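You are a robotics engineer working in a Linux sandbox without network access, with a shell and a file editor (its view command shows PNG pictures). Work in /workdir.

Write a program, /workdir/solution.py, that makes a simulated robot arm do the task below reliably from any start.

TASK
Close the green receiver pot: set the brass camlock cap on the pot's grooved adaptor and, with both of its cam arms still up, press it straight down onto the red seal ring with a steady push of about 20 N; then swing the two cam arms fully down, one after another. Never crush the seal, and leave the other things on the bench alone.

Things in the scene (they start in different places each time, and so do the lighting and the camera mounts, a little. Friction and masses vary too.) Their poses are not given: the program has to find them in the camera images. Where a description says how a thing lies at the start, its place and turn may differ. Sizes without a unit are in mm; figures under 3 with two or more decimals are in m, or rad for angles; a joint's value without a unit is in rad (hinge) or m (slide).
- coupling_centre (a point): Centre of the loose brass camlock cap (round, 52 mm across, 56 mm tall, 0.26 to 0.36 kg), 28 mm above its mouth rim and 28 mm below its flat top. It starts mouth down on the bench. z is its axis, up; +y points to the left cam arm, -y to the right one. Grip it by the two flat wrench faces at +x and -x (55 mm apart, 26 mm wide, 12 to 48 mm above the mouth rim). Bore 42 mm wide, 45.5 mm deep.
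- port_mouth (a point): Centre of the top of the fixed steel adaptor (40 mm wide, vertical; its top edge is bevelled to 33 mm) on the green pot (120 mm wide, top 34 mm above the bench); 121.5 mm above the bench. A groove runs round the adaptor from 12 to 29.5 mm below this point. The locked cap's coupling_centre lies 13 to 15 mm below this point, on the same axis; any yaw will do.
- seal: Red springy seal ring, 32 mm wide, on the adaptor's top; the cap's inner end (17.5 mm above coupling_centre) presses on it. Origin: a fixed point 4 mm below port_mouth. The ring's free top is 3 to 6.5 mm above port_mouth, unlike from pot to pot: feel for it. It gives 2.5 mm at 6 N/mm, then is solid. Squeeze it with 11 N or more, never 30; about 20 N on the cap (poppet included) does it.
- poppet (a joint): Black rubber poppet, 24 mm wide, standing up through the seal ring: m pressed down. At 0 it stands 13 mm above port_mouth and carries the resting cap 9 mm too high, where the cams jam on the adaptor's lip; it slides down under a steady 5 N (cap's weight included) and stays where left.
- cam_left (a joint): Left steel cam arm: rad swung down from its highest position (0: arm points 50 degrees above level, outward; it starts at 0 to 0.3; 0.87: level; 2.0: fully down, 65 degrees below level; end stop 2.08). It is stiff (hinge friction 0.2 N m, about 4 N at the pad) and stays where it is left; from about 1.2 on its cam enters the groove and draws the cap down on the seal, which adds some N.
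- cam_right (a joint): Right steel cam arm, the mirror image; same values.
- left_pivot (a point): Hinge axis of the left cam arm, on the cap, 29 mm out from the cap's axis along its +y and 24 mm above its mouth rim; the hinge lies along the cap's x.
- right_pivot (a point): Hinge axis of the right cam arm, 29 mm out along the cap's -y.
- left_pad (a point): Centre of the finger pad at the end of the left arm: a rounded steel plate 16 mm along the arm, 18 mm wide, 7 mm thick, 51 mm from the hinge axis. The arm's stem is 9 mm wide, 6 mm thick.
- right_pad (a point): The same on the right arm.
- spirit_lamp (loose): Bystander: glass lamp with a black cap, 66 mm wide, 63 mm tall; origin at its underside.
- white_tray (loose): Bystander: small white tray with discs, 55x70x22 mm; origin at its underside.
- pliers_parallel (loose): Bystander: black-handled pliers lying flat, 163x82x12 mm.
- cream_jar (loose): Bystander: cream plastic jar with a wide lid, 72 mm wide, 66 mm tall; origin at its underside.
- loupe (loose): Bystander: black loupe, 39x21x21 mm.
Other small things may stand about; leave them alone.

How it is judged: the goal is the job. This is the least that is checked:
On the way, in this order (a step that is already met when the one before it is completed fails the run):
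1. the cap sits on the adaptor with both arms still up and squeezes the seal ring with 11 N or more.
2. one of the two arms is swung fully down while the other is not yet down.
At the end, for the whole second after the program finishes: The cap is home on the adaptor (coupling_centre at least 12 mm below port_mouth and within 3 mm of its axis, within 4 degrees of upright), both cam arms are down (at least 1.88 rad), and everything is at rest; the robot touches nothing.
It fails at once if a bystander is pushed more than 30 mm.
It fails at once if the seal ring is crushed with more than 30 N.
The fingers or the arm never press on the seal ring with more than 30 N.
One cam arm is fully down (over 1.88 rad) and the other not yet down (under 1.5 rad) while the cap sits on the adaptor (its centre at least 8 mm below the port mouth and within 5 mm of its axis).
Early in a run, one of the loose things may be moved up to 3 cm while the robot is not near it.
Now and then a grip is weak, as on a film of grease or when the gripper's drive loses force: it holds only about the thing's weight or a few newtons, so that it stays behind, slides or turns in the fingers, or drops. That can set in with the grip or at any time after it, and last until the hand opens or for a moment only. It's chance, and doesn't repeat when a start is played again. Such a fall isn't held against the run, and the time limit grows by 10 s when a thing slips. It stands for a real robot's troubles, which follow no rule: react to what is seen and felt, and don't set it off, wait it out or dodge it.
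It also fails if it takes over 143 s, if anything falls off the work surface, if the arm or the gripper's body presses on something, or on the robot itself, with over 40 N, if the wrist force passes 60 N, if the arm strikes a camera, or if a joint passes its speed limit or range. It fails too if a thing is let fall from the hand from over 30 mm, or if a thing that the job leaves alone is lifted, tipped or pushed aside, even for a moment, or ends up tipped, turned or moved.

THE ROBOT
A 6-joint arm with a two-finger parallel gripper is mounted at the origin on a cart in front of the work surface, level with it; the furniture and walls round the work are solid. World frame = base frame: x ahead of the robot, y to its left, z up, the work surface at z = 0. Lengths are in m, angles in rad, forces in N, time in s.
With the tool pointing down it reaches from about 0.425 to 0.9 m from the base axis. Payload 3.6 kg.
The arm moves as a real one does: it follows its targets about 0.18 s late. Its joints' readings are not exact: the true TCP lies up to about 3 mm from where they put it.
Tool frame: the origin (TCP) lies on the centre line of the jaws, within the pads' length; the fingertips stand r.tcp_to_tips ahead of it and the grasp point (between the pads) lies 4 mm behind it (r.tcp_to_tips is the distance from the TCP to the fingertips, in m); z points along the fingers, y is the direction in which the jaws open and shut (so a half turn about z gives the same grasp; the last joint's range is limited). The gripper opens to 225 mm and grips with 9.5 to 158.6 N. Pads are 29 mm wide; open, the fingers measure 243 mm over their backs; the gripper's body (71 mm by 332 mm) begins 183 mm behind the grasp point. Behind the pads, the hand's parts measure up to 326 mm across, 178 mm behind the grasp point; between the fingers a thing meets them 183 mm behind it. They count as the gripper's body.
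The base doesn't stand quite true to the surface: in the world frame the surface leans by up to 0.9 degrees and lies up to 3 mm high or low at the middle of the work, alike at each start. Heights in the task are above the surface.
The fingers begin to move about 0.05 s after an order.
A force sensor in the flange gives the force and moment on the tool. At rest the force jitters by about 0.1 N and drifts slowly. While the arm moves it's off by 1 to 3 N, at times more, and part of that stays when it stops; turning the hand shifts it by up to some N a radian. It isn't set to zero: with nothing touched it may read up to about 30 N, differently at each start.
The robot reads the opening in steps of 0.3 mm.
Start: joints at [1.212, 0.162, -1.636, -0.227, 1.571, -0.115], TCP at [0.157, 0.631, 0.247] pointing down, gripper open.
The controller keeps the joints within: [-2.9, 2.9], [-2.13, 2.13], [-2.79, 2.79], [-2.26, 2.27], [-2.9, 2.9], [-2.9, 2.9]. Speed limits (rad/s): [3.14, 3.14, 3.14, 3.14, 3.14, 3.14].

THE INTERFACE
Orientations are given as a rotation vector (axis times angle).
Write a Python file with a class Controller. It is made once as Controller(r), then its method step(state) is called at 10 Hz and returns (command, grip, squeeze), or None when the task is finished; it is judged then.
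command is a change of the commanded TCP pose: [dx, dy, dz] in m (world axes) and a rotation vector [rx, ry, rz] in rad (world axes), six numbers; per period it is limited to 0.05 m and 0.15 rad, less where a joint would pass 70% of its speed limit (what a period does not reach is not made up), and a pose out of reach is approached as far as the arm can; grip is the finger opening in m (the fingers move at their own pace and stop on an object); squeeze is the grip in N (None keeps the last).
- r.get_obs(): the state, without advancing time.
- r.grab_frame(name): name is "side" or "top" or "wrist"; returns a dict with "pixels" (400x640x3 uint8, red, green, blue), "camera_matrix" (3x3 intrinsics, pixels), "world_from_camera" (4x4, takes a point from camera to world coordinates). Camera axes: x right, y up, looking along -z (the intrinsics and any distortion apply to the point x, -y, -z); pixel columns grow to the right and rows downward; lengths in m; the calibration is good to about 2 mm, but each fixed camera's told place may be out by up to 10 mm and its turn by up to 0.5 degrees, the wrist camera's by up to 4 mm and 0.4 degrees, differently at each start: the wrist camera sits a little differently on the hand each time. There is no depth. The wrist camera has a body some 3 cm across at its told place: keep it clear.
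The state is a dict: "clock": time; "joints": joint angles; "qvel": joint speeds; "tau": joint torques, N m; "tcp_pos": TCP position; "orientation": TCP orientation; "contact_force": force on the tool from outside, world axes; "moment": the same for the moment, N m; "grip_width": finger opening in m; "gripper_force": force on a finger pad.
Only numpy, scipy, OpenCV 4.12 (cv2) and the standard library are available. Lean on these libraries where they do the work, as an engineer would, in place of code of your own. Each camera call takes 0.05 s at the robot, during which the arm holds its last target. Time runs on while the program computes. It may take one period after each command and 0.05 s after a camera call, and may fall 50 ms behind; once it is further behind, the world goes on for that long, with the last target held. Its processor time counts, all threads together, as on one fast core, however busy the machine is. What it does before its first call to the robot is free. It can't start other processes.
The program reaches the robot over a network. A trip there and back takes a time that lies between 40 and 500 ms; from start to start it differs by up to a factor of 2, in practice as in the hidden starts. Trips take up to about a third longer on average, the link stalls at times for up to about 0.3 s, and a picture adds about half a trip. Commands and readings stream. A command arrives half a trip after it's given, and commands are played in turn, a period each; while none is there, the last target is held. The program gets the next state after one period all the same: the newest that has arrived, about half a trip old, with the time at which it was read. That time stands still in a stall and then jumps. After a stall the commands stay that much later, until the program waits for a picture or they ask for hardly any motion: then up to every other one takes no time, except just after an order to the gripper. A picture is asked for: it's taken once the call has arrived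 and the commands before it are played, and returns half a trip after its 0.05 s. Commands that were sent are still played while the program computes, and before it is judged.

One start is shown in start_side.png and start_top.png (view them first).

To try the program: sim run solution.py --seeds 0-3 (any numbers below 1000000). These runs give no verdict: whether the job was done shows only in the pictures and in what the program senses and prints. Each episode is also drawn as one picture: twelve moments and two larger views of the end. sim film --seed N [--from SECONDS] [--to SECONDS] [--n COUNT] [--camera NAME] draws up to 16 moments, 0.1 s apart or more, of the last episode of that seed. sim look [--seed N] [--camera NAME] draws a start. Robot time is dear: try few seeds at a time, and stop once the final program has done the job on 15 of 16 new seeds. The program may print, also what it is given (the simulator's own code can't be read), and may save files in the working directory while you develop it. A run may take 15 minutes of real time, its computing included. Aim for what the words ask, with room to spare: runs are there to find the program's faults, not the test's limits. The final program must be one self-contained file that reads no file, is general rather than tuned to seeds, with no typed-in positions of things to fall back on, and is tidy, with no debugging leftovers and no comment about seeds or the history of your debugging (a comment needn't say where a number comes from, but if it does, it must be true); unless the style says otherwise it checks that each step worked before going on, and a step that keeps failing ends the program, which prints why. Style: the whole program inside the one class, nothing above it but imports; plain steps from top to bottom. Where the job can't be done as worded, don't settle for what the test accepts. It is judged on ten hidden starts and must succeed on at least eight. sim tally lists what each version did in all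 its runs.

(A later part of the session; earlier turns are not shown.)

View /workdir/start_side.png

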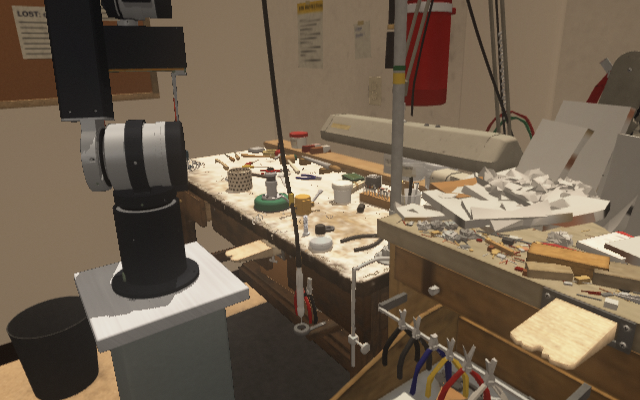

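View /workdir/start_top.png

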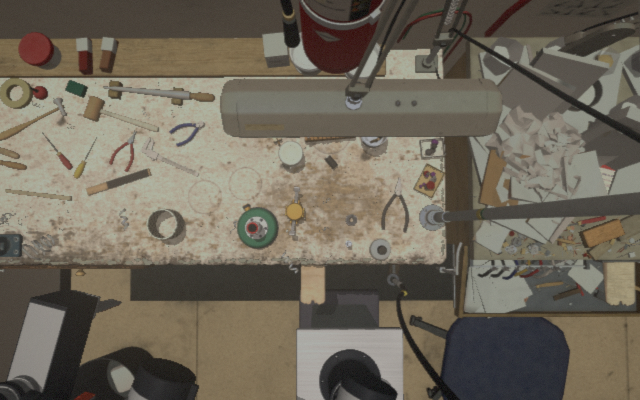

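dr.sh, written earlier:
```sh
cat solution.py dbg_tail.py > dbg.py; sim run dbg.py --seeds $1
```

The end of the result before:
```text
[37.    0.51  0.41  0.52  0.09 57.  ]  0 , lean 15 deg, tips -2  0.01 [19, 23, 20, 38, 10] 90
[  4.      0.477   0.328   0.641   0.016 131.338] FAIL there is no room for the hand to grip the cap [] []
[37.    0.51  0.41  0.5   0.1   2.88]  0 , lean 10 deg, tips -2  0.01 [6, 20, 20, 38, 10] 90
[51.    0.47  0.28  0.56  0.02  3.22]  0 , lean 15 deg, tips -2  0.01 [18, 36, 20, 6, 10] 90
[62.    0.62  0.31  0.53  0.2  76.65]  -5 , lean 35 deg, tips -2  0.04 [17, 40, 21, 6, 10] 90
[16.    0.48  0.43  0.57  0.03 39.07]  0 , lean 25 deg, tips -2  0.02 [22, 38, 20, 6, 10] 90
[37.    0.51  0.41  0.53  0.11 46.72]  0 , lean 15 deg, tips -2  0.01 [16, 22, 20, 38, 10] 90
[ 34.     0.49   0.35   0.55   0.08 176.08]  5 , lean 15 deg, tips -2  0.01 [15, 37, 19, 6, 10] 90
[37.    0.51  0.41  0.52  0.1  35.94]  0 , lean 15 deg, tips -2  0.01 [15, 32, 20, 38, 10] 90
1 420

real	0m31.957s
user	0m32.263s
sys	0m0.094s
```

```bash
cd /workdir; rm d/run_*; bash dr.sh 0
cat > pl.py <<'E'
import sys,pickle,numpy as np
np.set_printoptions(precision=1,suppress=True,linewidth=160)
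fr,log,said=pickle.load(open(f'd/run_{sys.argv[1]}.pk','rb'));t0,t1=map(float,sys.argv[2:4]);k=int(sys.argv[4]) if len(sys.argv)>4 else 1
for st,p,z,n,o in [l for l in log if t0<=l[0]['clock']<=t1][::k]: print(f"{st['clock']:.2f}",(p*1000),((st['tcp_pos']-p)*1000).round(2),st['contact_force']-z,f"{st['grip_width']*1000:.1f} {st['gripper_force']:.1f}",n)
E
```

```text
seed 0: ran (115.67 s)
  peaks (forces smoothed over 0.04 s; joint_speed as a share of its limit): {'wrist_N': 29.92, 'joint_speed': 0.4}
  printed:
       0.0 s  camera correction [-2.13  3.75 -1.6   0.07 -0.13 -0.29], misfit 0.19 px
       6.9 s  port at [0.4427 0.3495 0.1225], ring radius 14.8 mm, twist 0.75, misfit 0.41 px
      11.5 s  cap at [0.5007 0.0952 0.0262], heading 114.0, tilt 1.7, misfit 0.37 px
      11.5 s  grip: 0 deg off the wrench faces, lean 5 deg, tips -2 mm above the centre
      15.8 s  cap at [0.5016 0.0958 0.0261], heading 113.6, tilt 2.5, misfit 0.35 px
      20.6 s  closed to 54.8 mm with 20.0 N
      22.1 s  cap at [0.502  0.0955 0.0493], heading 113.3, tilt 3.8, misfit 0.38 px
      22.1 s  in hand: shifted [ 0.6 -0.6  3.4] mm
      26.8 s  cap at [0.4427 0.35   0.1794], heading 90.1, tilt 4.9, misfit 0.41 px
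      26.8 s  in hand: shifted [-0.2  0.3  0.4] mm
      34.0 s  lowered to 0.3 mm above the poppet, force [-2.5 -0.2  5. ]
      38.9 s  cap at [0.4419 0.3504 0.1135], heading 90.0, tilt 1.7, misfit 0.41 px
      38.9 s  cap [-0.8  0.9 -9. ] mm from the port
      83.8 s  pressed with 19.1 N, cap top 14.0 mm above the port
      96.8 s  arm swung to 2.16 rad, force [-0.7 -9.2  0.6]
     110.3 s  arm swung to 2.16 rad, force [-0.1 16.6 -3.3]
     113.5 s  cap at [0.4425 0.3488 0.1081], heading 90.1, tilt 1.4, misfit 0.40 px
     113.5 s  cap [ -0.3  -0.7 -14.4] mm from the port
     113.5 s  cap locked
    dump 6.846
seed 0 drawn, picture: /workdir/pics/film_7_0.png
1 run
```

View /workdir/pics/film_7_0.png

```bash
cd /workdir; python3 pl.py 6.846 28 36 2; echo; python3 pl.py 6.846 39 56 2;python3 pl.py 6.846 56 85 10; echo;  python3 pl.py 6.846 85 112 2
```

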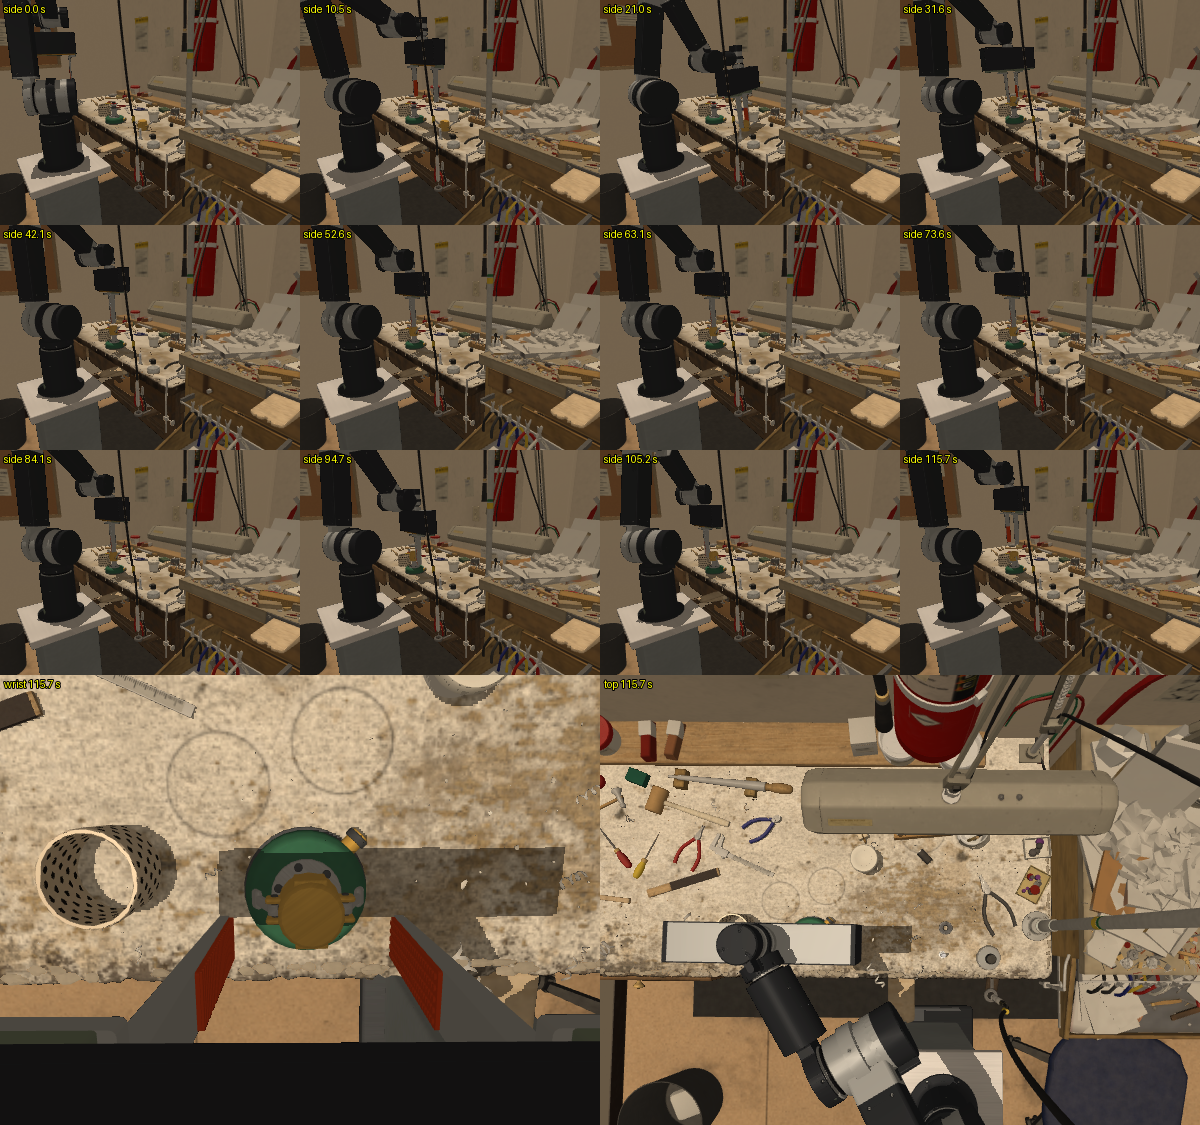

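```text
28.07 [442.4 350.2 165.6] [ 0.1  0.8 16. ] [-3.2 -1.1 -2.7] 54.8 20.0 set_on_adaptor/move
28.27 [442.4 350.2 160.9] [ 0.   0.8 20.4] [-4.2 -1.7 -3.4] 54.8 20.0 set_on_adaptor/move
28.42 [442.4 350.2 160.2] [ 1.3  1.6 19.7] [-3.5 -0.6 -1. ] 54.8 20.0 set_on_adaptor/tare/settle
28.60 [442.4 350.2 160.2] [ 0.4  1.  12.4] [-2.9 -0.7 -3.6] 54.8 20.0 set_on_adaptor/tare/settle
28.81 [442.4 350.2 160.2] [-0.1  0.7  5.3] [-3.2 -0.7 -3.1] 54.8 20.0 set_on_adaptor/tare/settle
29.07 [442.4 350.2 160.2] [-0.1  0.6  2.1] [-3.  -0.9 -2.4] 54.8 20.0 set_on_adaptor/tare/settle
29.27 [442.4 350.2 160.2] [-0.2  0.6  0.7] [-3.2 -0.8 -2.7] 54.8 20.0 set_on_adaptor/tare/settle
29.43 [442.4 350.2 160.2] [-0.1  0.6  0.6] [-3.2 -0.6 -2.7] 54.8 20.0 set_on_adaptor/tare
29.67 [442.4 350.2 160.2] [-0.2  0.6  0.5] [-3.2 -0.7 -2.9] 54.8 20.0 set_on_adaptor/tare
29.85 [442.4 350.2 157.8] [-0.2  0.6  2.9] [ 0.2  0.2 -0.1] 54.8 20.0 set_on_adaptor
30.07 [442.4 350.2 155.4] [-0.2  0.6  5.3] [0.1 0.1 0.1] 54.8 20.0 set_on_adaptor
30.15 [442.4 350.2 153. ] [-0.   0.5  7.7] [-0.2 -0.1  0.2] 54.8 20.0 set_on_adaptor
30.42 [442.4 350.2 150.6] [0.1 0.2 8.8] [ 0.5 -0.  -0.1] 54.8 20.0 set_on_adaptor
30.65 [442.4 350.2 148.2] [0.1 0.2 8.8] [0.  0.2 0.1] 54.8 20.0 set_on_adaptor
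30.84 [442.4 350.2 145.8] [0.1 0.2 9.2] [0.2 0.3 0.3] 54.8 20.0 set_on_adaptor
31.07 [442.4 350.2 143.4] [0.1 0.2 8.9] [-0.2 -0.3  0.2] 54.8 20.0 set_on_adaptor
31.27 [442.4 350.2 141. ] [0.1 0.2 9. ] [ 0.4  0.3 -0.4] 54.8 20.0 set_on_adaptor
31.46 [442.4 350.2 138.6] [0.1 0.2 9.2] [-0.2  0.3  0.4] 54.8 20.0 set_on_adaptor
31.68 [442.4 350.2 136.2] [0.1 0.2 9.1] [0.2 0.2 0.2] 54.8 20.0 set_on_adaptor
31.82 [442.4 350.2 133.8] [0.1 0.2 9.8] [0.5 0.2 0.4] 54.8 20.0 set_on_adaptor
32.02 [442.4 350.2 131.4] [0.1 0.2 9.8] [0.1 0.3 0.5] 54.8 20.0 set_on_adaptor
32.21 [442.4 350.2 129. ] [0.1 0.3 9.9] [0.1 0.  0. ] 54.8 20.0 set_on_adaptor
32.46 [442.4 350.2 126.6] [0.1 0.2 9.8] [-0.2  0.4  0.5] 54.8 20.0 set_on_adaptor
32.62 [442.4 350.2 124.2] [ 0.1  0.2 10.3] [ 0.  -0.1  0.2] 54.8 20.0 set_on_adaptor
32.84 [442.4 350.2 121.8] [ 0.1  0.2 10.1] [-0.1 -0.   0.3] 54.8 20.0 set_on_adaptor
33.08 [442.4 350.2 119.4] [0.1 0.2 9.7] [0.2 0.3 0.4] 54.8 20.0 set_on_adaptor
33.25 [442.4 350.2 119.4] [0.1 0.2 7.6] [0.6 0.3 0.2] 54.8 20.0 set_on_adaptor/settle
33.46 [442.4 350.2 119.4] [0.1 0.2 5.1] [-0.3  0.5  1.7] 54.8 20.0 set_on_adaptor/settle
33.67 [442.4 350.2 119.4] [0.2 0.3 2.8] [-2.7 -1.2  5.5] 54.8 20.0 set_on_adaptor/settle
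33.87 [442.4 350.2 119.4] [0.2 0.3 0.9] [-2.4 -0.2  5.1] 54.8 20.0 set_on_adaptor/settle
34.02 [442.4 350.2 119.4] [0.2 0.3 0.7] [-2.5 -0.2  5. ] 54.8 20.0 set_on_adaptor/let_go/wait_for_fingers
34.27 [442.4 350.2 119.4] [0.2 0.3 0.6] [-1.8  0.2  5. ] 54.8 20.0 set_on_adaptor/let_go/wait_for_fingers
34.39 [442.4 350.2 119.4] [0.2 0.3 0.6] [-1.9  0.3  5. ] 54.8 20.0 set_on_adaptor/let_go/wait_for_fingers
34.59 [442.4 350.2 119.4] [0.2 0.3 0.5] [-0.4  0.8  2.3] 57.9 0.0 set_on_adaptor/let_go/wait_for_fingers
34.83 [442.4 350.2 127.7] [ 0.2  0.3 -7.9] [-0.   0.1  2.9] 61.8 0.0 set_on_adaptor/let_go/move
35.05 [442.4 350.2 147.7] [  0.2   0.3 -27.9] [0.1 0.  2.8] 61.8 0.0 set_on_adaptor/let_go/move
35.25 [442.4 350.2 171.6] [  0.2   0.3 -51.8] [-0.1  0.1  3.2] 61.8 0.0 set_on_adaptor/let_go/move
35.43 [442.4 350.2 191.6] [ -2.9  -1.8 -72.7] [-0.9 -1.4 -1.5] 61.8 0.0 set_on_adaptor/let_go/move
35.63 [442.4 350.2 200. ] [ -1.1  -0.6 -62.3] [0.8 0.5 1.6] 61.8 0.0 set_on_adaptor/let_go/move
35.88 [442.4 350.2 200. ] [ -0.5  -0.1 -34.4] [-0.5  0.1  1.9] 61.8 0.0 check_on_adaptor/travel/move

39.73 [442.7 349.5 200. ] [0.1 0.3 0.5] [7.6 8.8 1.7] 100.0 0.0 press/wait_for_fingers
39.92 [442.7 349.5 200. ] [0.1 0.3 0.5] [7.7 8.9 1.8] 100.0 0.0 press/wait_for_fingers
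40.08 [442.7 349.5 200. ] [0.1 0.3 0.5] [7.2 8.9 2. ] 96.4 0.0 press/wait_for_fingers
40.26 [442.7 349.5 200. ] [0.1 0.3 0.5] [7.3 9.  2. ] 74.2 0.0 press/wait_for_fingers
40.53 [442.7 349.5 200. ] [0.1 0.3 0.5] [7.3 9.  1.9] 37.1 0.0 press/wait_for_fingers
40.68 [442.7 349.5 200. ] [0.1 0.2 0.5] [7.3 8.8 2. ] 16.9 0.0 press/wait_for_fingers
40.93 [442.7 349.5 198.6] [0.1 0.2 1.9] [7.5 8.8 1.9] 0.6 0.0 press/move
41.10 [442.7 349.5 189.1] [ 0.1  0.2 11.4] [7.4 8.8 1.8] 0.6 0.0 press/move
41.33 [442.7 349.5 175.5] [ 0.1  0.2 25. ] [7.5 8.9 1.8] 0.6 0.0 press/move
41.48 [442.7 349.5 163.3] [ 0.1  0.3 37.1] [7.7 8.8 2.3] 0.6 0.0 press/move
41.73 [442.7 349.5 158. ] [ 1.6  1.2 35.6] [7.6 8.4 2.6] 0.6 0.0 press/move
41.92 [442.7 349.5 158. ] [ 0.6  0.5 22.5] [7.2 7.1 2.4] 0.6 0.0 press/tare/settle
42.11 [442.7 349.5 158. ] [0.2 0.3 9.9] [7.1 8.6 2.1] 0.6 0.0 press/tare/settle
42.33 [442.7 349.5 158. ] [0.1 0.2 1.8] [7.3 7.9 1.5] 0.6 0.0 press/tare/settle
42.52 [442.7 349.5 158. ] [0.2 0.3 0.8] [7.5 8.5 2.3] 0.6 0.0 press/tare/settle
42.67 [442.7 349.5 158. ] [0.1 0.3 0.6] [7.5 8.6 2.2] 0.6 0.0 press/tare
42.88 [442.7 349.5 158. ] [0.1 0.2 0.5] [7.6 8.4 2.4] 0.6 0.0 press/tare
43.10 [442.7 349.5 157.2] [0.1 0.3 1.3] [-0.  -0.2 -0. ] 0.6 0.0 press
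43.33 [442.7 349.5 156.5] [0.1 0.3 2. ] [-0.1 -0.  -0.3] 0.6 0.0 press
43.53 [442.7 349.5 156.5] [0.1 0.3 2. ] [-0.1 -0.   0. ] 0.6 0.0 press
43.67 [442.7 349.5 156.2] [0.1 0.3 2. ] [ 0.1 -0.   0.4] 0.6 0.0 press
43.88 [442.7 349.5 155.4] [0.1 0.2 2. ] [-0.  -0.2 -0.1] 0.6 0.0 press
44.12 [442.7 349.5 155. ] [0.1 0.3 2. ] [-0.1 -0.2 -0.1] 0.6 0.0 press
44.30 [442.7 349.5 154.9] [0.1 0.3 2. ] [-0.2 -0.1 -0.2] 0.6 0.0 press
44.52 [442.7 349.5 154.3] [0.1 0.3 2. ] [ 0.1  0.2 -0.2] 0.6 0.0 press
44.70 [442.7 349.5 153.8] [0.1 0.2 2. ] [-0.4  0.1 -0.3] 0.6 0.0 press
44.83 [442.7 349.5 153.5] [0.1 0.3 2. ] [-0.4  0.1 -0.3] 0.6 0.0 press
45.12 [442.7 349.5 152.9] [0.1 0.3 2. ] [-0.1 -0.1 -0.2] 0.6 0.0 press
45.29 [442.7 349.5 152.4] [0.1 0.3 2. ] [-0.4  0.1 -0.3] 0.6 0.0 press
45.46 [442.7 349.5 152.1] [0.1 0.3 2. ] [-0.4 -0.  -0.3] 0.6 0.0 press
45.69 [442.7 349.5 151.6] [0.1 0.2 2. ] [-0.6 -0.2 -0.2] 0.6 0.0 press
45.93 [442.7 349.5 151. ] [0.1 0.2 2. ] [-0.4  0.4 -0.1] 0.6 0.0 press
46.12 [442.7 349.5 150.7] [0.1 0.3 2. ] [-0.4 -0.   0. ] 0.6 0.0 press
46.33 [442.7 349.5 150.4] [0.1 0.3 2. ] [-0.2  0.1 -0.3] 0.6 0.0 press
46.53 [442.7 349.5 149.8] [0.1 0.3 2. ] [-0.4 -0.1 -0.3] 0.6 0.0 press
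46.73 [442.7 349.5 149.5] [0.1 0.4 2. ] [-1.3 -0.7  2.2] 0.6 1.1 press
46.92 [442.7 349.5 149.1] [0.1 0.4 2. ] [-0.8 -0.1  2.2] 0.6 1.1 press
47.10 [442.7 349.5 148.6] [0.1 0.3 2. ] [-0.7 -0.1  2.2] 0.6 1.1 press
47.28 [442.7 349.5 148.2] [0.1 0.4 2. ] [-0.4  0.1  2.2] 0.6 1.1 press
47.52 [442.7 349.5 147.7] [0.1 0.4 2. ] [-0.2  0.1  1.8] 0.6 1.1 press
47.73 [442.7 349.5 147.2] [0.1 0.4 2. ] [-0.3  0.1  2.1] 0.6 1.1 press
47.92 [442.7 349.5 146.8] [0.1 0.4 2. ] [0.3 0.1 1.9] 0.6 1.1 press
48.13 [442.7 349.5 146.5] [0.1 0.4 2. ] [ 0.2 -0.   2.2] 0.6 1.1 press
48.33 [442.7 349.5 146. ] [0.1 0.3 2. ] [0.1 0.1 2.2] 0.6 1.1 press
48.53 [442.7 349.5 145.5] [0.1 0.4 2. ] [0.1 0.3 2.2] 0.6 1.1 press
48.73 [442.7 349.5 145.2] [0.1 0.4 2. ] [0.7 0.4 2.3] 0.6 1.1 press
48.86 [442.7 349.5 144.9] [0.1 0.3 2. ] [-0.1 -0.1  3.5] 0.6 1.7 press
49.12 [442.7 349.5 144.5] [0.1 0.4 1.9] [-1.6 -1.   6.4] 0.6 3.1 press
49.27 [442.7 349.5 144.4] [0.1 0.4 1.8] [-2.7 -1.4  7.5] 0.6 3.8 press
49.50 [442.7 349.5 144.3] [0.2 0.5 1.6] [-3.5 -2.1  9.1] 0.6 4.6 press
49.73 [442.7 349.5 144.2] [0.2 0.4 1.3] [-4.9 -2.6 11. ] 0.6 5.5 press
49.91 [442.7 349.5 144.2] [0.2 0.5 1.2] [-5.2 -2.8 11.5] 0.6 5.9 press
50.12 [442.7 349.5 144.1] [0.3 0.5 1.3] [-3.5 -2.1 10. ] 0.6 5.1 press
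50.30 [442.7 349.5 144. ] [0.4 0.5 1.3] [-4.4 -2.7 11.1] 0.6 5.7 press
50.51 [442.7 349.5 143.9] [0.5 0.6 1.5] [-3.8 -2.2 10.4] 0.6 5.3 press
50.73 [442.7 349.5 143.9] [0.5 0.6 1.5] [-3.6 -2.1 10.2] 0.6 5.1 press
50.93 [442.7 349.5 143.8] [0.6 0.6 1.6] [-4.6 -2.7 10.8] 0.6 5.6 press
51.11 [442.7 349.5 143.7] [0.7 0.7 1.7] [-3.7 -2.5  9.9] 0.6 5.2 press
51.28 [442.7 349.5 143.6] [0.7 0.7 1.8] [-4.7 -2.9 11. ] 0.6 5.7 press
51.52 [442.7 349.5 143.6] [0.8 0.8 1.7] [-2.9 -1.5 12.1] 0.6 6.2 press
51.65 [442.7 349.5 143.5] [0.8 0.8 1.8] [-3.  -1.7 12.3] 0.6 6.3 press
51.86 [442.7 349.5 143.5] [0.8 0.8 1.8] [-3.2 -1.9 12.4] 0.6 6.4 press
52.08 [442.7 349.5 143.4] [0.8 0.8 1.8] [-3.5 -1.9 12.8] 0.6 6.4 press
52.31 [442.7 349.5 143.3] [0.8 0.8 1.9] [-3.6 -2.2 12.4] 0.6 6.5 press
52.49 [442.7 349.5 143.3] [0.8 0.8 1.9] [-3.5 -2.1 12.7] 0.6 6.6 press
52.73 [442.7 349.5 143.2] [0.8 0.8 1.9] [-3.9 -2.3 12.7] 0.6 6.6 press
52.86 [442.7 349.5 143.2] [0.8 0.8 2. ] [-3.7 -2.4 12.9] 0.6 6.7 press
53.05 [442.7 349.5 143.1] [0.8 0.8 2. ] [-4.  -2.4 13.1] 0.6 6.7 press
53.23 [442.7 349.5 143. ] [0.8 0.8 2.1] [-4.  -2.5 13.3] 0.6 6.8 press
53.51 [442.7 349.5 143. ] [0.8 0.8 2.1] [-4.2 -2.5 13.3] 0.6 6.9 press
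53.71 [442.7 349.5 142.9] [0.8 0.8 2.1] [-4.5 -2.5 13.3] 0.6 6.9 press
53.89 [442.7 349.5 142.9] [0.8 0.8 2.1] [-4.4 -2.7 13.6] 0.6 6.9 press
54.12 [442.7 349.5 142.9] [0.8 0.8 1.9] [-5.1 -3.3 15.6] 0.6 8.0 press
54.30 [442.7 349.5 142.8] [0.8 0.8 1.9] [-5.6 -3.2 15.8] 0.6 8.1 press
54.48 [442.7 349.5 142.8] [0.8 0.8 1.9] [-6.1 -3.6 16. ] 0.6 8.2 press
54.68 [442.7 349.5 142.8] [0.9 0.9 1.9] [-5.5 -3.3 15.6] 0.6 8.0 press
54.93 [442.7 349.5 142.7] [0.9 0.8 1.9] [-6.  -3.6 16. ] 0.6 8.2 press
55.13 [442.7 349.5 142.7] [0.9 0.8 2. ] [-6.  -4.  15.6] 0.6 8.0 press
55.24 [442.7 349.5 142.7] [0.9 0.8 1.9] [-6.4 -3.7 16.2] 0.6 8.2 press
55.51 [442.7 349.5 142.6] [0.9 0.9 2. ] [-6.6 -4.2 16.2] 0.6 8.2 press
55.72 [442.7 349.5 142.6] [0.9 0.9 2. ] [-7.1 -4.2 16.7] 0.6 8.5 press
55.92 [442.7 349.5 142.6] [0.9 0.9 2. ] [-7.1 -4.6 16.7] 0.6 8.5 press
56.08 [442.7 349.5 142.5] [1.  0.9 2.1] [-7.6 -4.9 17.2] 0.6 8.7 press
57.12 [442.7 349.5 142.6] [1.  0.9 1.9] [-9.3 -6.6 23.6] 0.6 11.9 press
58.09 [442.7 349.5 142.8] [1.  0.9 1.8] [-9.1 -6.7 23.4] 0.6 11.9 press
59.11 [442.7 349.5 142.9] [1.  0.9 1.6] [-9.5 -6.4 23.4] 0.6 11.9 press
60.12 [442.7 349.5 143.1] [1.  0.9 1.5] [-9.4 -6.5 23.3] 0.6 11.9 press
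61.12 [442.7 349.5 143.2] [1.  0.9 1.4] [-9.2 -6.3 23.3] 0.6 11.9 press
62.11 [442.7 349.5 143.3] [1.  0.9 1.2] [-9.2 -6.2 23.2] 0.6 11.9 press
63.08 [442.7 349.5 143.5] [1.  0.9 1.1] [-9.2 -6.4 23.6] 0.6 11.9 press
64.10 [442.7 349.5 143.6] [1.  0.9 0.9] [-9.3 -6.2 23.2] 0.6 11.9 press
65.09 [442.7 349.5 143.7] [1.  0.9 0.8] [-9.1 -6.3 23.3] 0.6 11.9 press
66.13 [442.7 349.5 143.9] [1.  0.9 0.6] [-9.4 -6.3 23.5] 0.6 11.9 press
67.06 [442.7 349.5 144. ] [1.  0.9 0.5] [-9.2 -6.5 23.3] 0.6 11.9 press
68.12 [442.7 349.5 144.2] [1.  0.9 0.3] [-9.2 -6.5 23.5] 0.6 11.9 press
69.09 [442.7 349.5 144.3] [1.  0.9 0.2] [-9.4 -6.5 23.6] 0.6 11.9 press
70.10 [442.7 349.5 144.4] [1.  0.9 0.1] [-9.2 -6.6 23.3] 0.6 11.9 press
71.08 [442.7 349.5 144.6] [ 1.   0.9 -0. ] [-9.2 -6.5 23.5] 0.6 11.9 press
72.12 [442.7 349.5 144.7] [ 1.   0.9 -0.2] [-9.3 -6.6 23.4] 0.6 11.9 press
73.11 [442.7 349.5 144.9] [ 1.   0.9 -0.3] [-9.2 -6.5 23.5] 0.6 11.9 press
74.11 [442.7 349.5 145. ] [ 1.   0.9 -0.5] [-9.2 -6.6 23.5] 0.6 11.9 press
75.13 [442.7 349.5 145.1] [ 1.   0.9 -0.6] [-9.3 -6.5 23.4] 0.6 11.9 press
76.12 [442.7 349.5 145.3] [ 1.   0.9 -0.8] [-9.3 -6.6 23.6] 0.6 11.9 press
77.04 [442.7 349.5 145.4] [ 0.9  0.9 -0.9] [-6.6 -4.9 24.7] 0.6 12.6 press
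78.08 [442.7 349.5 145.6] [ 1.   0.9 -1.1] [-6.7 -4.9 24.8] 0.6 12.6 press
78.88 [442.7 349.5 145.8] [ 0.9  0.8 -1.3] [-4.2 -3.6 26.1] 0.6 13.2 press
80.10 [442.7 349.5 146.1] [ 0.9  0.8 -1.6] [-3.5 -3.1 26.7] 0.6 13.4 press
81.11 [442.7 349.5 146.4] [ 0.9  0.8 -1.9] [-1.7 -1.9 27.5] 0.6 13.9 press
82.03 [442.7 349.5 146.7] [ 0.9  0.8 -2.3] [ 0.4 -0.5 29.2] 0.6 14.8 press
83.12 [442.7 349.5 146.7] [ 0.8  0.8 -2.2] [ 5.7  2.9 19.1] 0.6 9.6 press
84.12 [442.7 349.5 155.7] [  0.8   0.8 -11.2] [ 5.7  3.  19. ] 0.6 9.6 press/move

85.03 [443.1 326.4 176.8] [ -1.2  22.9 -15.2] [-0.2 -0.1 -0.2] 0.6 0.0 swing_arm/travel/move
85.22 [443.7 290.6 177. ] [-1.1 59.2 -6.5] [-0.3  0.6 -1. ] 0.6 0.0 swing_arm/travel/move
85.38 [443.8 283.7 175.5] [-1.  66.2 -0.3] [-0.5  0.  -0.2] 0.6 0.0 swing_arm/move
85.62 [443.8 283.7 168.6] [ 2.6 58.2 12.8] [0.9 3.2 2.4] 0.6 0.0 swing_arm/move
85.83 [443.8 283.7 167.1] [ 1.5 23.2 12.4] [ 0.3 -0.6 -1.8] 0.6 0.0 swing_arm/tare/settle
86.01 [443.8 283.7 167.1] [ 0.6  4.7 10.8] [ 0.4 -1.1  0.5] 0.6 0.0 swing_arm/tare/settle
86.14 [443.8 283.7 167.1] [-2.   0.2  6.5] [-0.4 -0.  -2.7] 0.6 0.0 swing_arm/tare/settle
86.37 [443.8 283.7 167.1] [-0.1  0.4  4.4] [0.  0.3 0.4] 0.6 0.0 swing_arm/tare/settle
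86.62 [443.8 283.7 167.1] [-0.   0.3  1.4] [ 0.   0.3 -0.2] 0.6 0.0 swing_arm/tare/settle
86.83 [443.8 283.7 167.1] [0.  0.3 0.7] [-0.5  0.4 -0.1] 0.6 0.0 swing_arm/tare/settle
87.03 [443.8 283.7 167.1] [0.  0.3 0.5] [-0.5  0.1 -0.1] 0.6 0.0 swing_arm/tare
87.20 [443.8 283.7 167.1] [0.1 0.3 0.5] [-0.6  0.3  0. ] 0.6 0.0 swing_arm/tare
87.43 [443.8 283.7 164.9] [0.1 0.3 2.6] [-0.1  0.  -0.3] 0.6 0.0 swing_arm/move
87.63 [443.8 283.7 161.7] [0.1 0.3 5.9] [ 0.2 -0.  -0.2] 0.6 0.0 swing_arm/move
87.72 [443.8 282.  159.6] [0.1 2.  7.9] [ 0.  -0.  -0.3] 0.6 0.0 swing_arm
87.96 [443.8 278.9 156.5] [ 0.1  5.2 10. ] [-0.2 -0.2 -0.3] 0.6 0.0 swing_arm
88.21 [443.8 276.  153.1] [0.  8.  9.9] [ 0.6  0.1 -0.3] 0.6 0.0 swing_arm
88.40 [443.8 273.4 149.5] [ 0.   9.7 11.4] [ 0.2  0.3 -0.5] 0.6 0.0 swing_arm
88.61 [443.8 271.  145.8] [ 0.1  9.2 12.2] [ 0.2  0.2 -0.5] 0.6 0.0 swing_arm
88.83 [443.8 269.  141.8] [ 0.   8.2 12.8] [-0.1 -0.2 -0.5] 0.6 0.0 swing_arm
89.03 [443.8 267.3 137.7] [ 0.2  7.9 14.4] [0.2 1.  0.8] 0.6 0.4 swing_arm
89.22 [443.8 265.9 133.5] [ 0.4  7.2 15.6] [-0.3  2.1  2.4] 0.6 1.7 swing_arm
89.42 [443.8 264.9 129.2] [ 0.4  5.8 16.1] [ 0.3 -0.6  4.9] 0.6 1.8 swing_arm
89.62 [443.8 264.2 124.8] [ 0.4  4.4 16.3] [ 0.8 -1.2  4.8] 0.6 1.8 swing_arm
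89.80 [443.8 263.9 120.3] [ 0.4  3.3 17. ] [ 0.9 -2.1  4.4] 0.6 1.9 swing_arm
90.02 [443.8 263.8 116.2] [ 0.4  1.7 16.5] [ 0.2 -2.   4.8] 0.6 1.9 swing_arm
90.22 [443.8 263.8 112.3] [ 0.4  0.6 15.8] [ 0.5 -3.4  4.6] 0.6 1.9 swing_arm
90.42 [443.8 264.2 108.5] [ 0.3 -0.3 15.3] [ 0.2 -3.4  3.9] 0.6 2.0 swing_arm
90.54 [443.8 264.9 104.6] [ 0.3 -1.1 16.3] [ 0.  -4.4  3.3] 0.6 1.9 swing_arm
90.83 [443.8 265.9 100.9] [ 0.2 -2.2 14.3] [ 0.6 -4.6  3.7] 0.6 2.2 swing_arm
90.99 [443.8 267.2  97.2] [ 0.3 -3.5 14.8] [ 1.  -4.7  3.6] 0.6 2.2 swing_arm
91.20 [443.8 268.7  93.7] [ 0.5 -4.9 14.3] [-0.5 -1.7  3.8] 0.6 2.0 swing_arm
91.42 [443.8 270.6  90.2] [ 0.8 -6.2 13.7] [-0.2 -0.2  3.8] 0.6 2.0 swing_arm
91.59 [443.8 272.7  87. ] [ 0.6 -7.3 13.6] [ 0.9 -3.7  2.8] 0.6 2.1 swing_arm
91.82 [443.8 275.1  83.9] [ 0.1 -7.9 12.3] [ 1.6 -7.   2.4] 0.6 2.2 swing_arm
92.01 [443.8 277.7  81. ] [-0.  -8.9 11.7] [ 1.3 -6.1  1. ] 0.6 2.2 swing_arm
92.13 [443.8 280.5  78.3] [ -0.1 -10.6  12.2] [ 1.1 -6.4  1.3] 0.6 2.2 swing_arm
92.40 [443.8 281.2  77.7] [-0.2 -8.6  8.4] [ 0.6 -5.9  0.4] 0.6 2.2 swing_arm
92.41 [443.8 282.   77.1] [-0.2 -9.2  8.9] [ 0.6 -6.   0.1] 0.6 2.2 swing_arm
92.78 [443.8 282.8  76.5] [-0.2 -6.   4.7] [ 1.3 -6.1 -0.1] 0.6 2.2 swing_arm
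92.96 [443.8 283.5  75.9] [-0.3 -4.5  3. ] [ 0.6 -5.6 -0.1] 0.6 2.2 swing_arm
93.21 [443.8 284.3  75.3] [-0.3 -3.7  2.2] [ 1.1 -5.5 -0.4] 0.6 2.2 swing_arm
93.39 [443.8 285.1  74.8] [-0.3 -3.8  2.1] [ 0.8 -5.5 -0.3] 0.6 2.2 swing_arm
93.60 [443.8 285.9  74.2] [-0.4 -3.8  2. ] [ 1.1 -5.3 -0.1] 0.6 2.1 swing_arm
93.82 [443.8 286.8  73.7] [-0.5 -3.7  1.9] [ 1.2 -5.2 -0.3] 0.6 2.1 swing_arm
94.03 [443.8 287.6  73.2] [-0.6 -3.6  1.8] [ 1.1 -5.2 -0.1] 0.6 2.1 swing_arm
94.21 [443.8 288.4  72.7] [-0.7 -3.7  1.7] [ 0.9 -5.1  0.2] 0.6 2.1 swing_arm
94.41 [443.8 289.3  72.3] [-0.8 -3.6  1.6] [ 1.3 -5.2 -0.1] 0.6 2.1 swing_arm
94.63 [443.8 290.1  71.8] [-1.1 -3.5  1.4] [ 1.5 -4.5  0.5] 0.6 2.1 swing_arm
94.83 [443.8 291.   71.4] [-1.2 -3.6  1.3] [ 1.3 -3.7  1.3] 0.6 2.1 swing_arm
95.01 [443.8 291.9  70.9] [-1.4 -3.8  1.1] [ 0.5 -3.3  2.2] 0.6 2.0 swing_arm
95.16 [443.8 292.8  70.5] [-1.1 -3.9  1.3] [ 0.  -4.5 -0.1] 0.6 2.1 swing_arm
95.42 [443.8 293.7  70.2] [-0.7 -3.6  1.4] [ 0.  -5.8 -1.8] 0.6 2.2 swing_arm
95.62 [443.8 294.6  69.8] [-0.7 -3.6  1.3] [-0.4 -5.4 -1.6] 0.6 2.2 swing_arm
95.83 [443.8 295.5  69.4] [-0.6 -3.6  1.3] [-0.1 -5.5 -1.6] 0.6 2.2 swing_arm
96.03 [443.8 295.5  69.4] [-0.6 -2.7  0.9] [ 0.1 -5.1 -1.5] 0.6 2.2 swing_arm/settle
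96.19 [443.8 295.5  69.4] [-0.6 -2.   0.6] [ 0.1 -5.5 -1.7] 0.6 2.2 swing_arm/settle
96.42 [443.8 295.5  69.4] [-0.6 -0.9  0.2] [ 0.  -5.2 -1.8] 0.6 2.2 swing_arm/settle
96.59 [443.8 295.5  69.4] [-0.5 -0.4 -0.1] [-0.5 -8.1 -0.2] 0.6 3.9 swing_arm/settle
96.82 [443.8 295.   70.3] [-0.5  0.2 -0.9] [-0.7 -9.2  0.6] 0.6 4.4 swing_arm/move
97.03 [443.8 292.2  74.6] [-0.5  2.9 -5.3] [-0.6 -9.3  0.4] 0.6 4.4 swing_arm/move
97.17 [443.8 290.5  77.4] [-0.5  4.7 -8.1] [-0.6 -9.2  0.3] 0.6 4.4 swing_arm/move
97.38 [443.8 290.5  86.1] [ -0.5   4.7 -16.8] [-0.6 -9.2  0.5] 0.6 4.4 swing_arm/move
97.60 [443.8 290.5 107.4] [ -0.6   4.6 -37.5] [ 0.5 -9.4 -4.7] 0.6 3.7 swing_arm/move
97.82 [443.8 290.5 134. ] [ -1.    3.8 -60.4] [ 0.9 -5.3 -3.3] 0.6 1.8 swing_arm/move
97.96 [443.8 290.5 158.9] [ -0.6   3.  -81.1] [ 1.   0.  -1.6] 0.6 0.0 swing_arm/move
98.22 [443.8 290.5 174.7] [  0.3   1.3 -75.9] [ 1.1  0.8 -2.1] 0.6 0.0 swing_arm/move
98.38 [443.7 294.7 177.1] [  0.6  -3.  -59.2] [ 1.7  0.1 -0.7] 0.6 0.0 swing_arm/travel/move
98.62 [443.4 322.8 177.1] [  1.2 -30.9 -28.1] [ 1.6  0.1 -0.3] 0.6 0.0 swing_arm/travel/move
98.81 [442.8 363.2 177.1] [  1.7 -71.4  -9.7] [ 0.4 -0.9  0.7] 0.6 0.0 swing_arm/travel/move
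99.01 [442.3 399.5 177.1] [   2.2 -107.6   -1. ] [ 1.2 -2.  -1.1] 0.6 0.0 swing_arm/travel/move
99.22 [442.1 415.2 177.1] [   3.4 -105.7    3.6] [-0.2 -2.6  0.6] 0.6 0.0 swing_arm/travel/move
99.43 [442.1 415.2 172.1] [  1.8 -66.9   6.7] [ 1.7  0.1 -0.5] 0.6 0.0 swing_arm/move
99.58 [442.1 415.2 167.1] [  1.1 -39.2  11.2] [0.7 0.3 0.3] 0.6 0.0 swing_arm/move
99.81 [442.1 415.2 167.1] [ 0.2 -7.2 10.6] [ 0.5  1.2 -0.7] 0.6 0.0 swing_arm/tare/settle
100.03 [442.1 415.2 167.1] [-1.2 -1.2  7.1] [-0.4 -0.2 -2.1] 0.6 0.0 swing_arm/tare/settle
100.20 [442.1 415.2 167.1] [2.2 1.8 6.1] [ 0.5  0.1 -0.2] 0.6 0.0 swing_arm/tare/settle
100.33 [442.1 415.2 167.1] [1.2 1.1 2.9] [ 0.4 -0.4 -0.9] 0.6 0.0 swing_arm/tare/settle
100.59 [442.1 415.2 167.1] [0.3 0.5 0.9] [0.2 0.2 0. ] 0.6 0.0 swing_arm/tare/settle
100.76 [442.1 415.2 167.1] [0.1 0.4 0.7] [0.4 0.1 0.1] 0.6 0.0 swing_arm/tare
100.98 [442.1 415.2 167.1] [0.  0.4 0.5] [ 0.4  0.1 -0.1] 0.6 0.0 swing_arm/tare
101.20 [442.1 415.2 164.9] [0.  0.4 2.6] [-0.1 -0.2 -0. ] 0.6 0.0 swing_arm/move
101.42 [442.1 415.2 161.7] [0.  0.4 5.9] [-0.1  0.1 -0.1] 0.6 0.0 swing_arm/move
101.63 [442.1 416.9 159.6] [ 0.  -1.3  8. ] [0.  0.  0.2] 0.6 0.0 swing_arm
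101.78 [442.1 420.  156.5] [ 0.1 -4.4 10.8] [ 0.3 -0.2  0.4] 0.6 0.0 swing_arm
101.97 [442.1 422.9 153.1] [ 0.  -7.3 11.7] [ 0.1 -0.   0.3] 0.6 0.0 swing_arm
102.21 [442.1 425.6 149.5] [ 0.1 -9.7 12.2] [-0.2 -0.3  0.2] 0.6 0.0 swing_arm
102.35 [442.1 427.9 145.8] [  0.  -10.3  14.1] [-0.1 -0.4 -0.9] 0.6 0.0 swing_arm
102.62 [442.1 429.9 141.8] [-0.  -8.2 13.7] [ 0.  -1.  -0.2] 0.6 0.0 swing_arm
102.83 [442.1 431.6 137.7] [ 0.  -7.2 14.4] [-0.5 -0.2  0.1] 0.6 0.0 swing_arm
103.01 [442.1 433.  133.5] [ 0.2 -6.6 15.3] [-0.9 -1.5  0.1] 0.6 0.7 swing_arm
103.14 [442.1 434.  129.2] [ 0.5 -6.6 16.9] [-0.1 -4.3  0.7] 0.6 1.6 swing_arm
103.38 [442.1 434.7 124.8] [ 0.5 -4.8 16.9] [-0.7 -3.   2.2] 0.6 1.7 swing_arm
103.62 [442.1 435.  120.3] [ 0.7 -2.8 16.6] [-0.7 -1.3  2.8] 0.6 1.8 swing_arm
103.81 [442.1 435.1 116.2] [ 0.6 -1.4 16.7] [0.3 1.  4.5] 0.6 1.8 swing_arm
104.03 [442.1 435.1 112.3] [ 0.3  0.  15.9] [0.6 3.1 4.5] 0.6 1.9 swing_arm
104.22 [442.1 434.7 108.5] [ 0.1  0.8 15.2] [0.4 3.6 4.2] 0.6 1.9 swing_arm
104.39 [442.1 434.  104.6] [ 0.   1.5 15.2] [1.1 4.3 4. ] 0.6 1.9 swing_arm
104.63 [442.1 433.  100.9] [ 0.   2.6 14.1] [0.7 4.  3.9] 0.6 2.1 swing_arm
104.83 [442.1 431.8  97.2] [-0.2  3.7 13.8] [0.7 5.2 3.8] 0.6 2.2 swing_arm
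105.02 [442.1 430.2  93.7] [-0.5  5.  13.8] [0.6 3.2 3.5] 0.6 2.1 swing_arm
105.21 [442.1 428.4  90.2] [-1.1  6.4 13.4] [0.6 1.2 4.1] 0.6 2.0 swing_arm
105.42 [442.1 426.2  87. ] [-1.3  7.6 12.6] [0.1 0.2 3.7] 0.6 2.0 swing_arm
105.61 [442.1 423.9  83.9] [-0.7  8.5 12.6] [-0.4  5.1  2.6] 0.6 2.2 swing_arm
105.82 [442.1 421.3  81. ] [-0.4  9.3 11.9] [-0.1  6.9  1.3] 0.6 2.2 swing_arm
106.02 [442.1 418.4  78.3] [-0.4 10.2 11.2] [0.  7.2 0.5] 0.6 2.2 swing_arm
106.21 [442.1 417.7  77.7] [-0.4  8.8  8.7] [-0.5  6.9  0.7] 0.6 2.2 swing_arm
106.42 [442.1 416.9  77.1] [-0.4  6.9  6.1] [-0.1  6.3  0.1] 0.6 2.2 swing_arm
106.63 [442.1 416.2  76.5] [-0.5  4.7  3.6] [-0.   6.  -0.6] 0.6 2.2 swing_arm
106.83 [442.1 415.4  75.9] [-0.5  3.6  2.5] [ 0.3  5.5 -0.1] 0.6 2.2 swing_arm
107.01 [442.1 414.6  75.3] [-0.5  3.6  2.4] [ 0.2  5.5 -0.1] 0.6 2.2 swing_arm
107.22 [442.1 413.8  74.8] [-0.5  3.5  2.3] [ 0.4  5.5 -0.5] 0.6 2.2 swing_arm
107.42 [442.1 413.   74.2] [-0.5  3.6  2.2] [ 0.4  5.3 -0.4] 0.6 2.2 swing_arm
107.55 [442.1 412.2  73.7] [-0.6  3.9  2.3] [ 0.5  5.4 -0.4] 0.6 2.2 swing_arm
107.82 [442.1 411.3  73.2] [-0.6  3.6  2.1] [ 0.2  5.4 -0.4] 0.6 2.2 swing_arm
107.99 [442.1 410.5  72.7] [-0.6  3.8  2. ] [ 0.4  5.  -0.1] 0.6 2.1 swing_arm
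108.21 [442.1 409.6  72.3] [-0.5  3.7  1.9] [ 0.1  5.  -0.1] 0.6 2.1 swing_arm
108.33 [442.1 408.8  71.8] [-0.5  4.1  2. ] [ 0.1  5.3 -0. ] 0.6 2.1 swing_arm
108.58 [442.1 407.9  71.4] [-0.4  3.7  1.7] [-0.6  5.  -0.1] 0.6 2.1 swing_arm
108.81 [442.1 407.   70.9] [-0.3  3.5  1.5] [-0.7  4.4  0.1] 0.6 2.1 swing_arm
109.03 [442.1 406.2  70.5] [-0.2  3.4  1.3] [-0.7  4.1  0.6] 0.6 2.1 swing_arm
109.22 [442.1 405.3  70.2] [-0.2  3.5  1.1] [-0.1  3.9  1.5] 0.6 2.0 swing_arm
109.41 [442.1 404.4  69.8] [-0.2  3.5  0.9] [-0.1  3.4  2.2] 0.6 2.0 swing_arm
109.61 [442.1 403.5  69.4] [-0.2  3.5  0.7] [0.2 3.  3.9] 0.6 2.0 swing_arm
109.81 [442.1 403.5  69.4] [-0.2  2.5  0.5] [0.1 5.2 0.7] 0.6 2.6 swing_arm/settle
110.01 [442.1 403.5  69.4] [-0.3  2.1  0.6] [-0.1 11.1 -2.4] 0.6 4.9 swing_arm/settle
110.17 [442.1 403.5  69.4] [-0.2  1.9  0.5] [-0.6 15.6 -3.4] 0.6 6.8 swing_arm/settle
110.43 [442.1 405.2  72.3] [-0.3  0.  -2.3] [ 0.1 16.9 -3.3] 0.6 7.4 swing_arm/move
110.62 [442.1 407.9  76.6] [-0.3 -2.7 -6.7] [ 0.1 17.  -3.3] 0.6 7.5 swing_arm/move
110.82 [442.1 408.5  79.8] [-0.3 -3.2 -9.8] [ 0.2 17.  -3.4] 0.6 7.5 swing_arm/move
110.97 [442.1 408.5  95.6] [ -0.2  -3.2 -25.4] [-0.2 17.  -6.5] 0.6 6.9 swing_arm/move
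111.19 [442.1 408.5 120.5] [ -1.4  -3.1 -48.8] [  0.7  21.5 -10.2] 0.6 8.5 swing_arm/move
111.37 [442.1 408.5 147.1] [ -1.6  -2.9 -73.6] [ 0.2 12.6 -7.5] 0.6 4.7 swing_arm/move
111.59 [442.1 408.5 168.4] [ -0.6  -4.7 -86.6] [-0.1 -0.5 -1.5] 0.6 0.0 swing_arm/move
111.80 [442.1 408.5 177.1] [  0.7  -2.5 -73.1] [-0.5  1.4 -0.7] 0.6 0.0 swing_arm/move
111.98 [442.4 387.7 185.1] [  0.5  18.5 -60.4] [-0.3  0.  -1.8] 0.6 0.0 check_on_adaptor/travel/move
```

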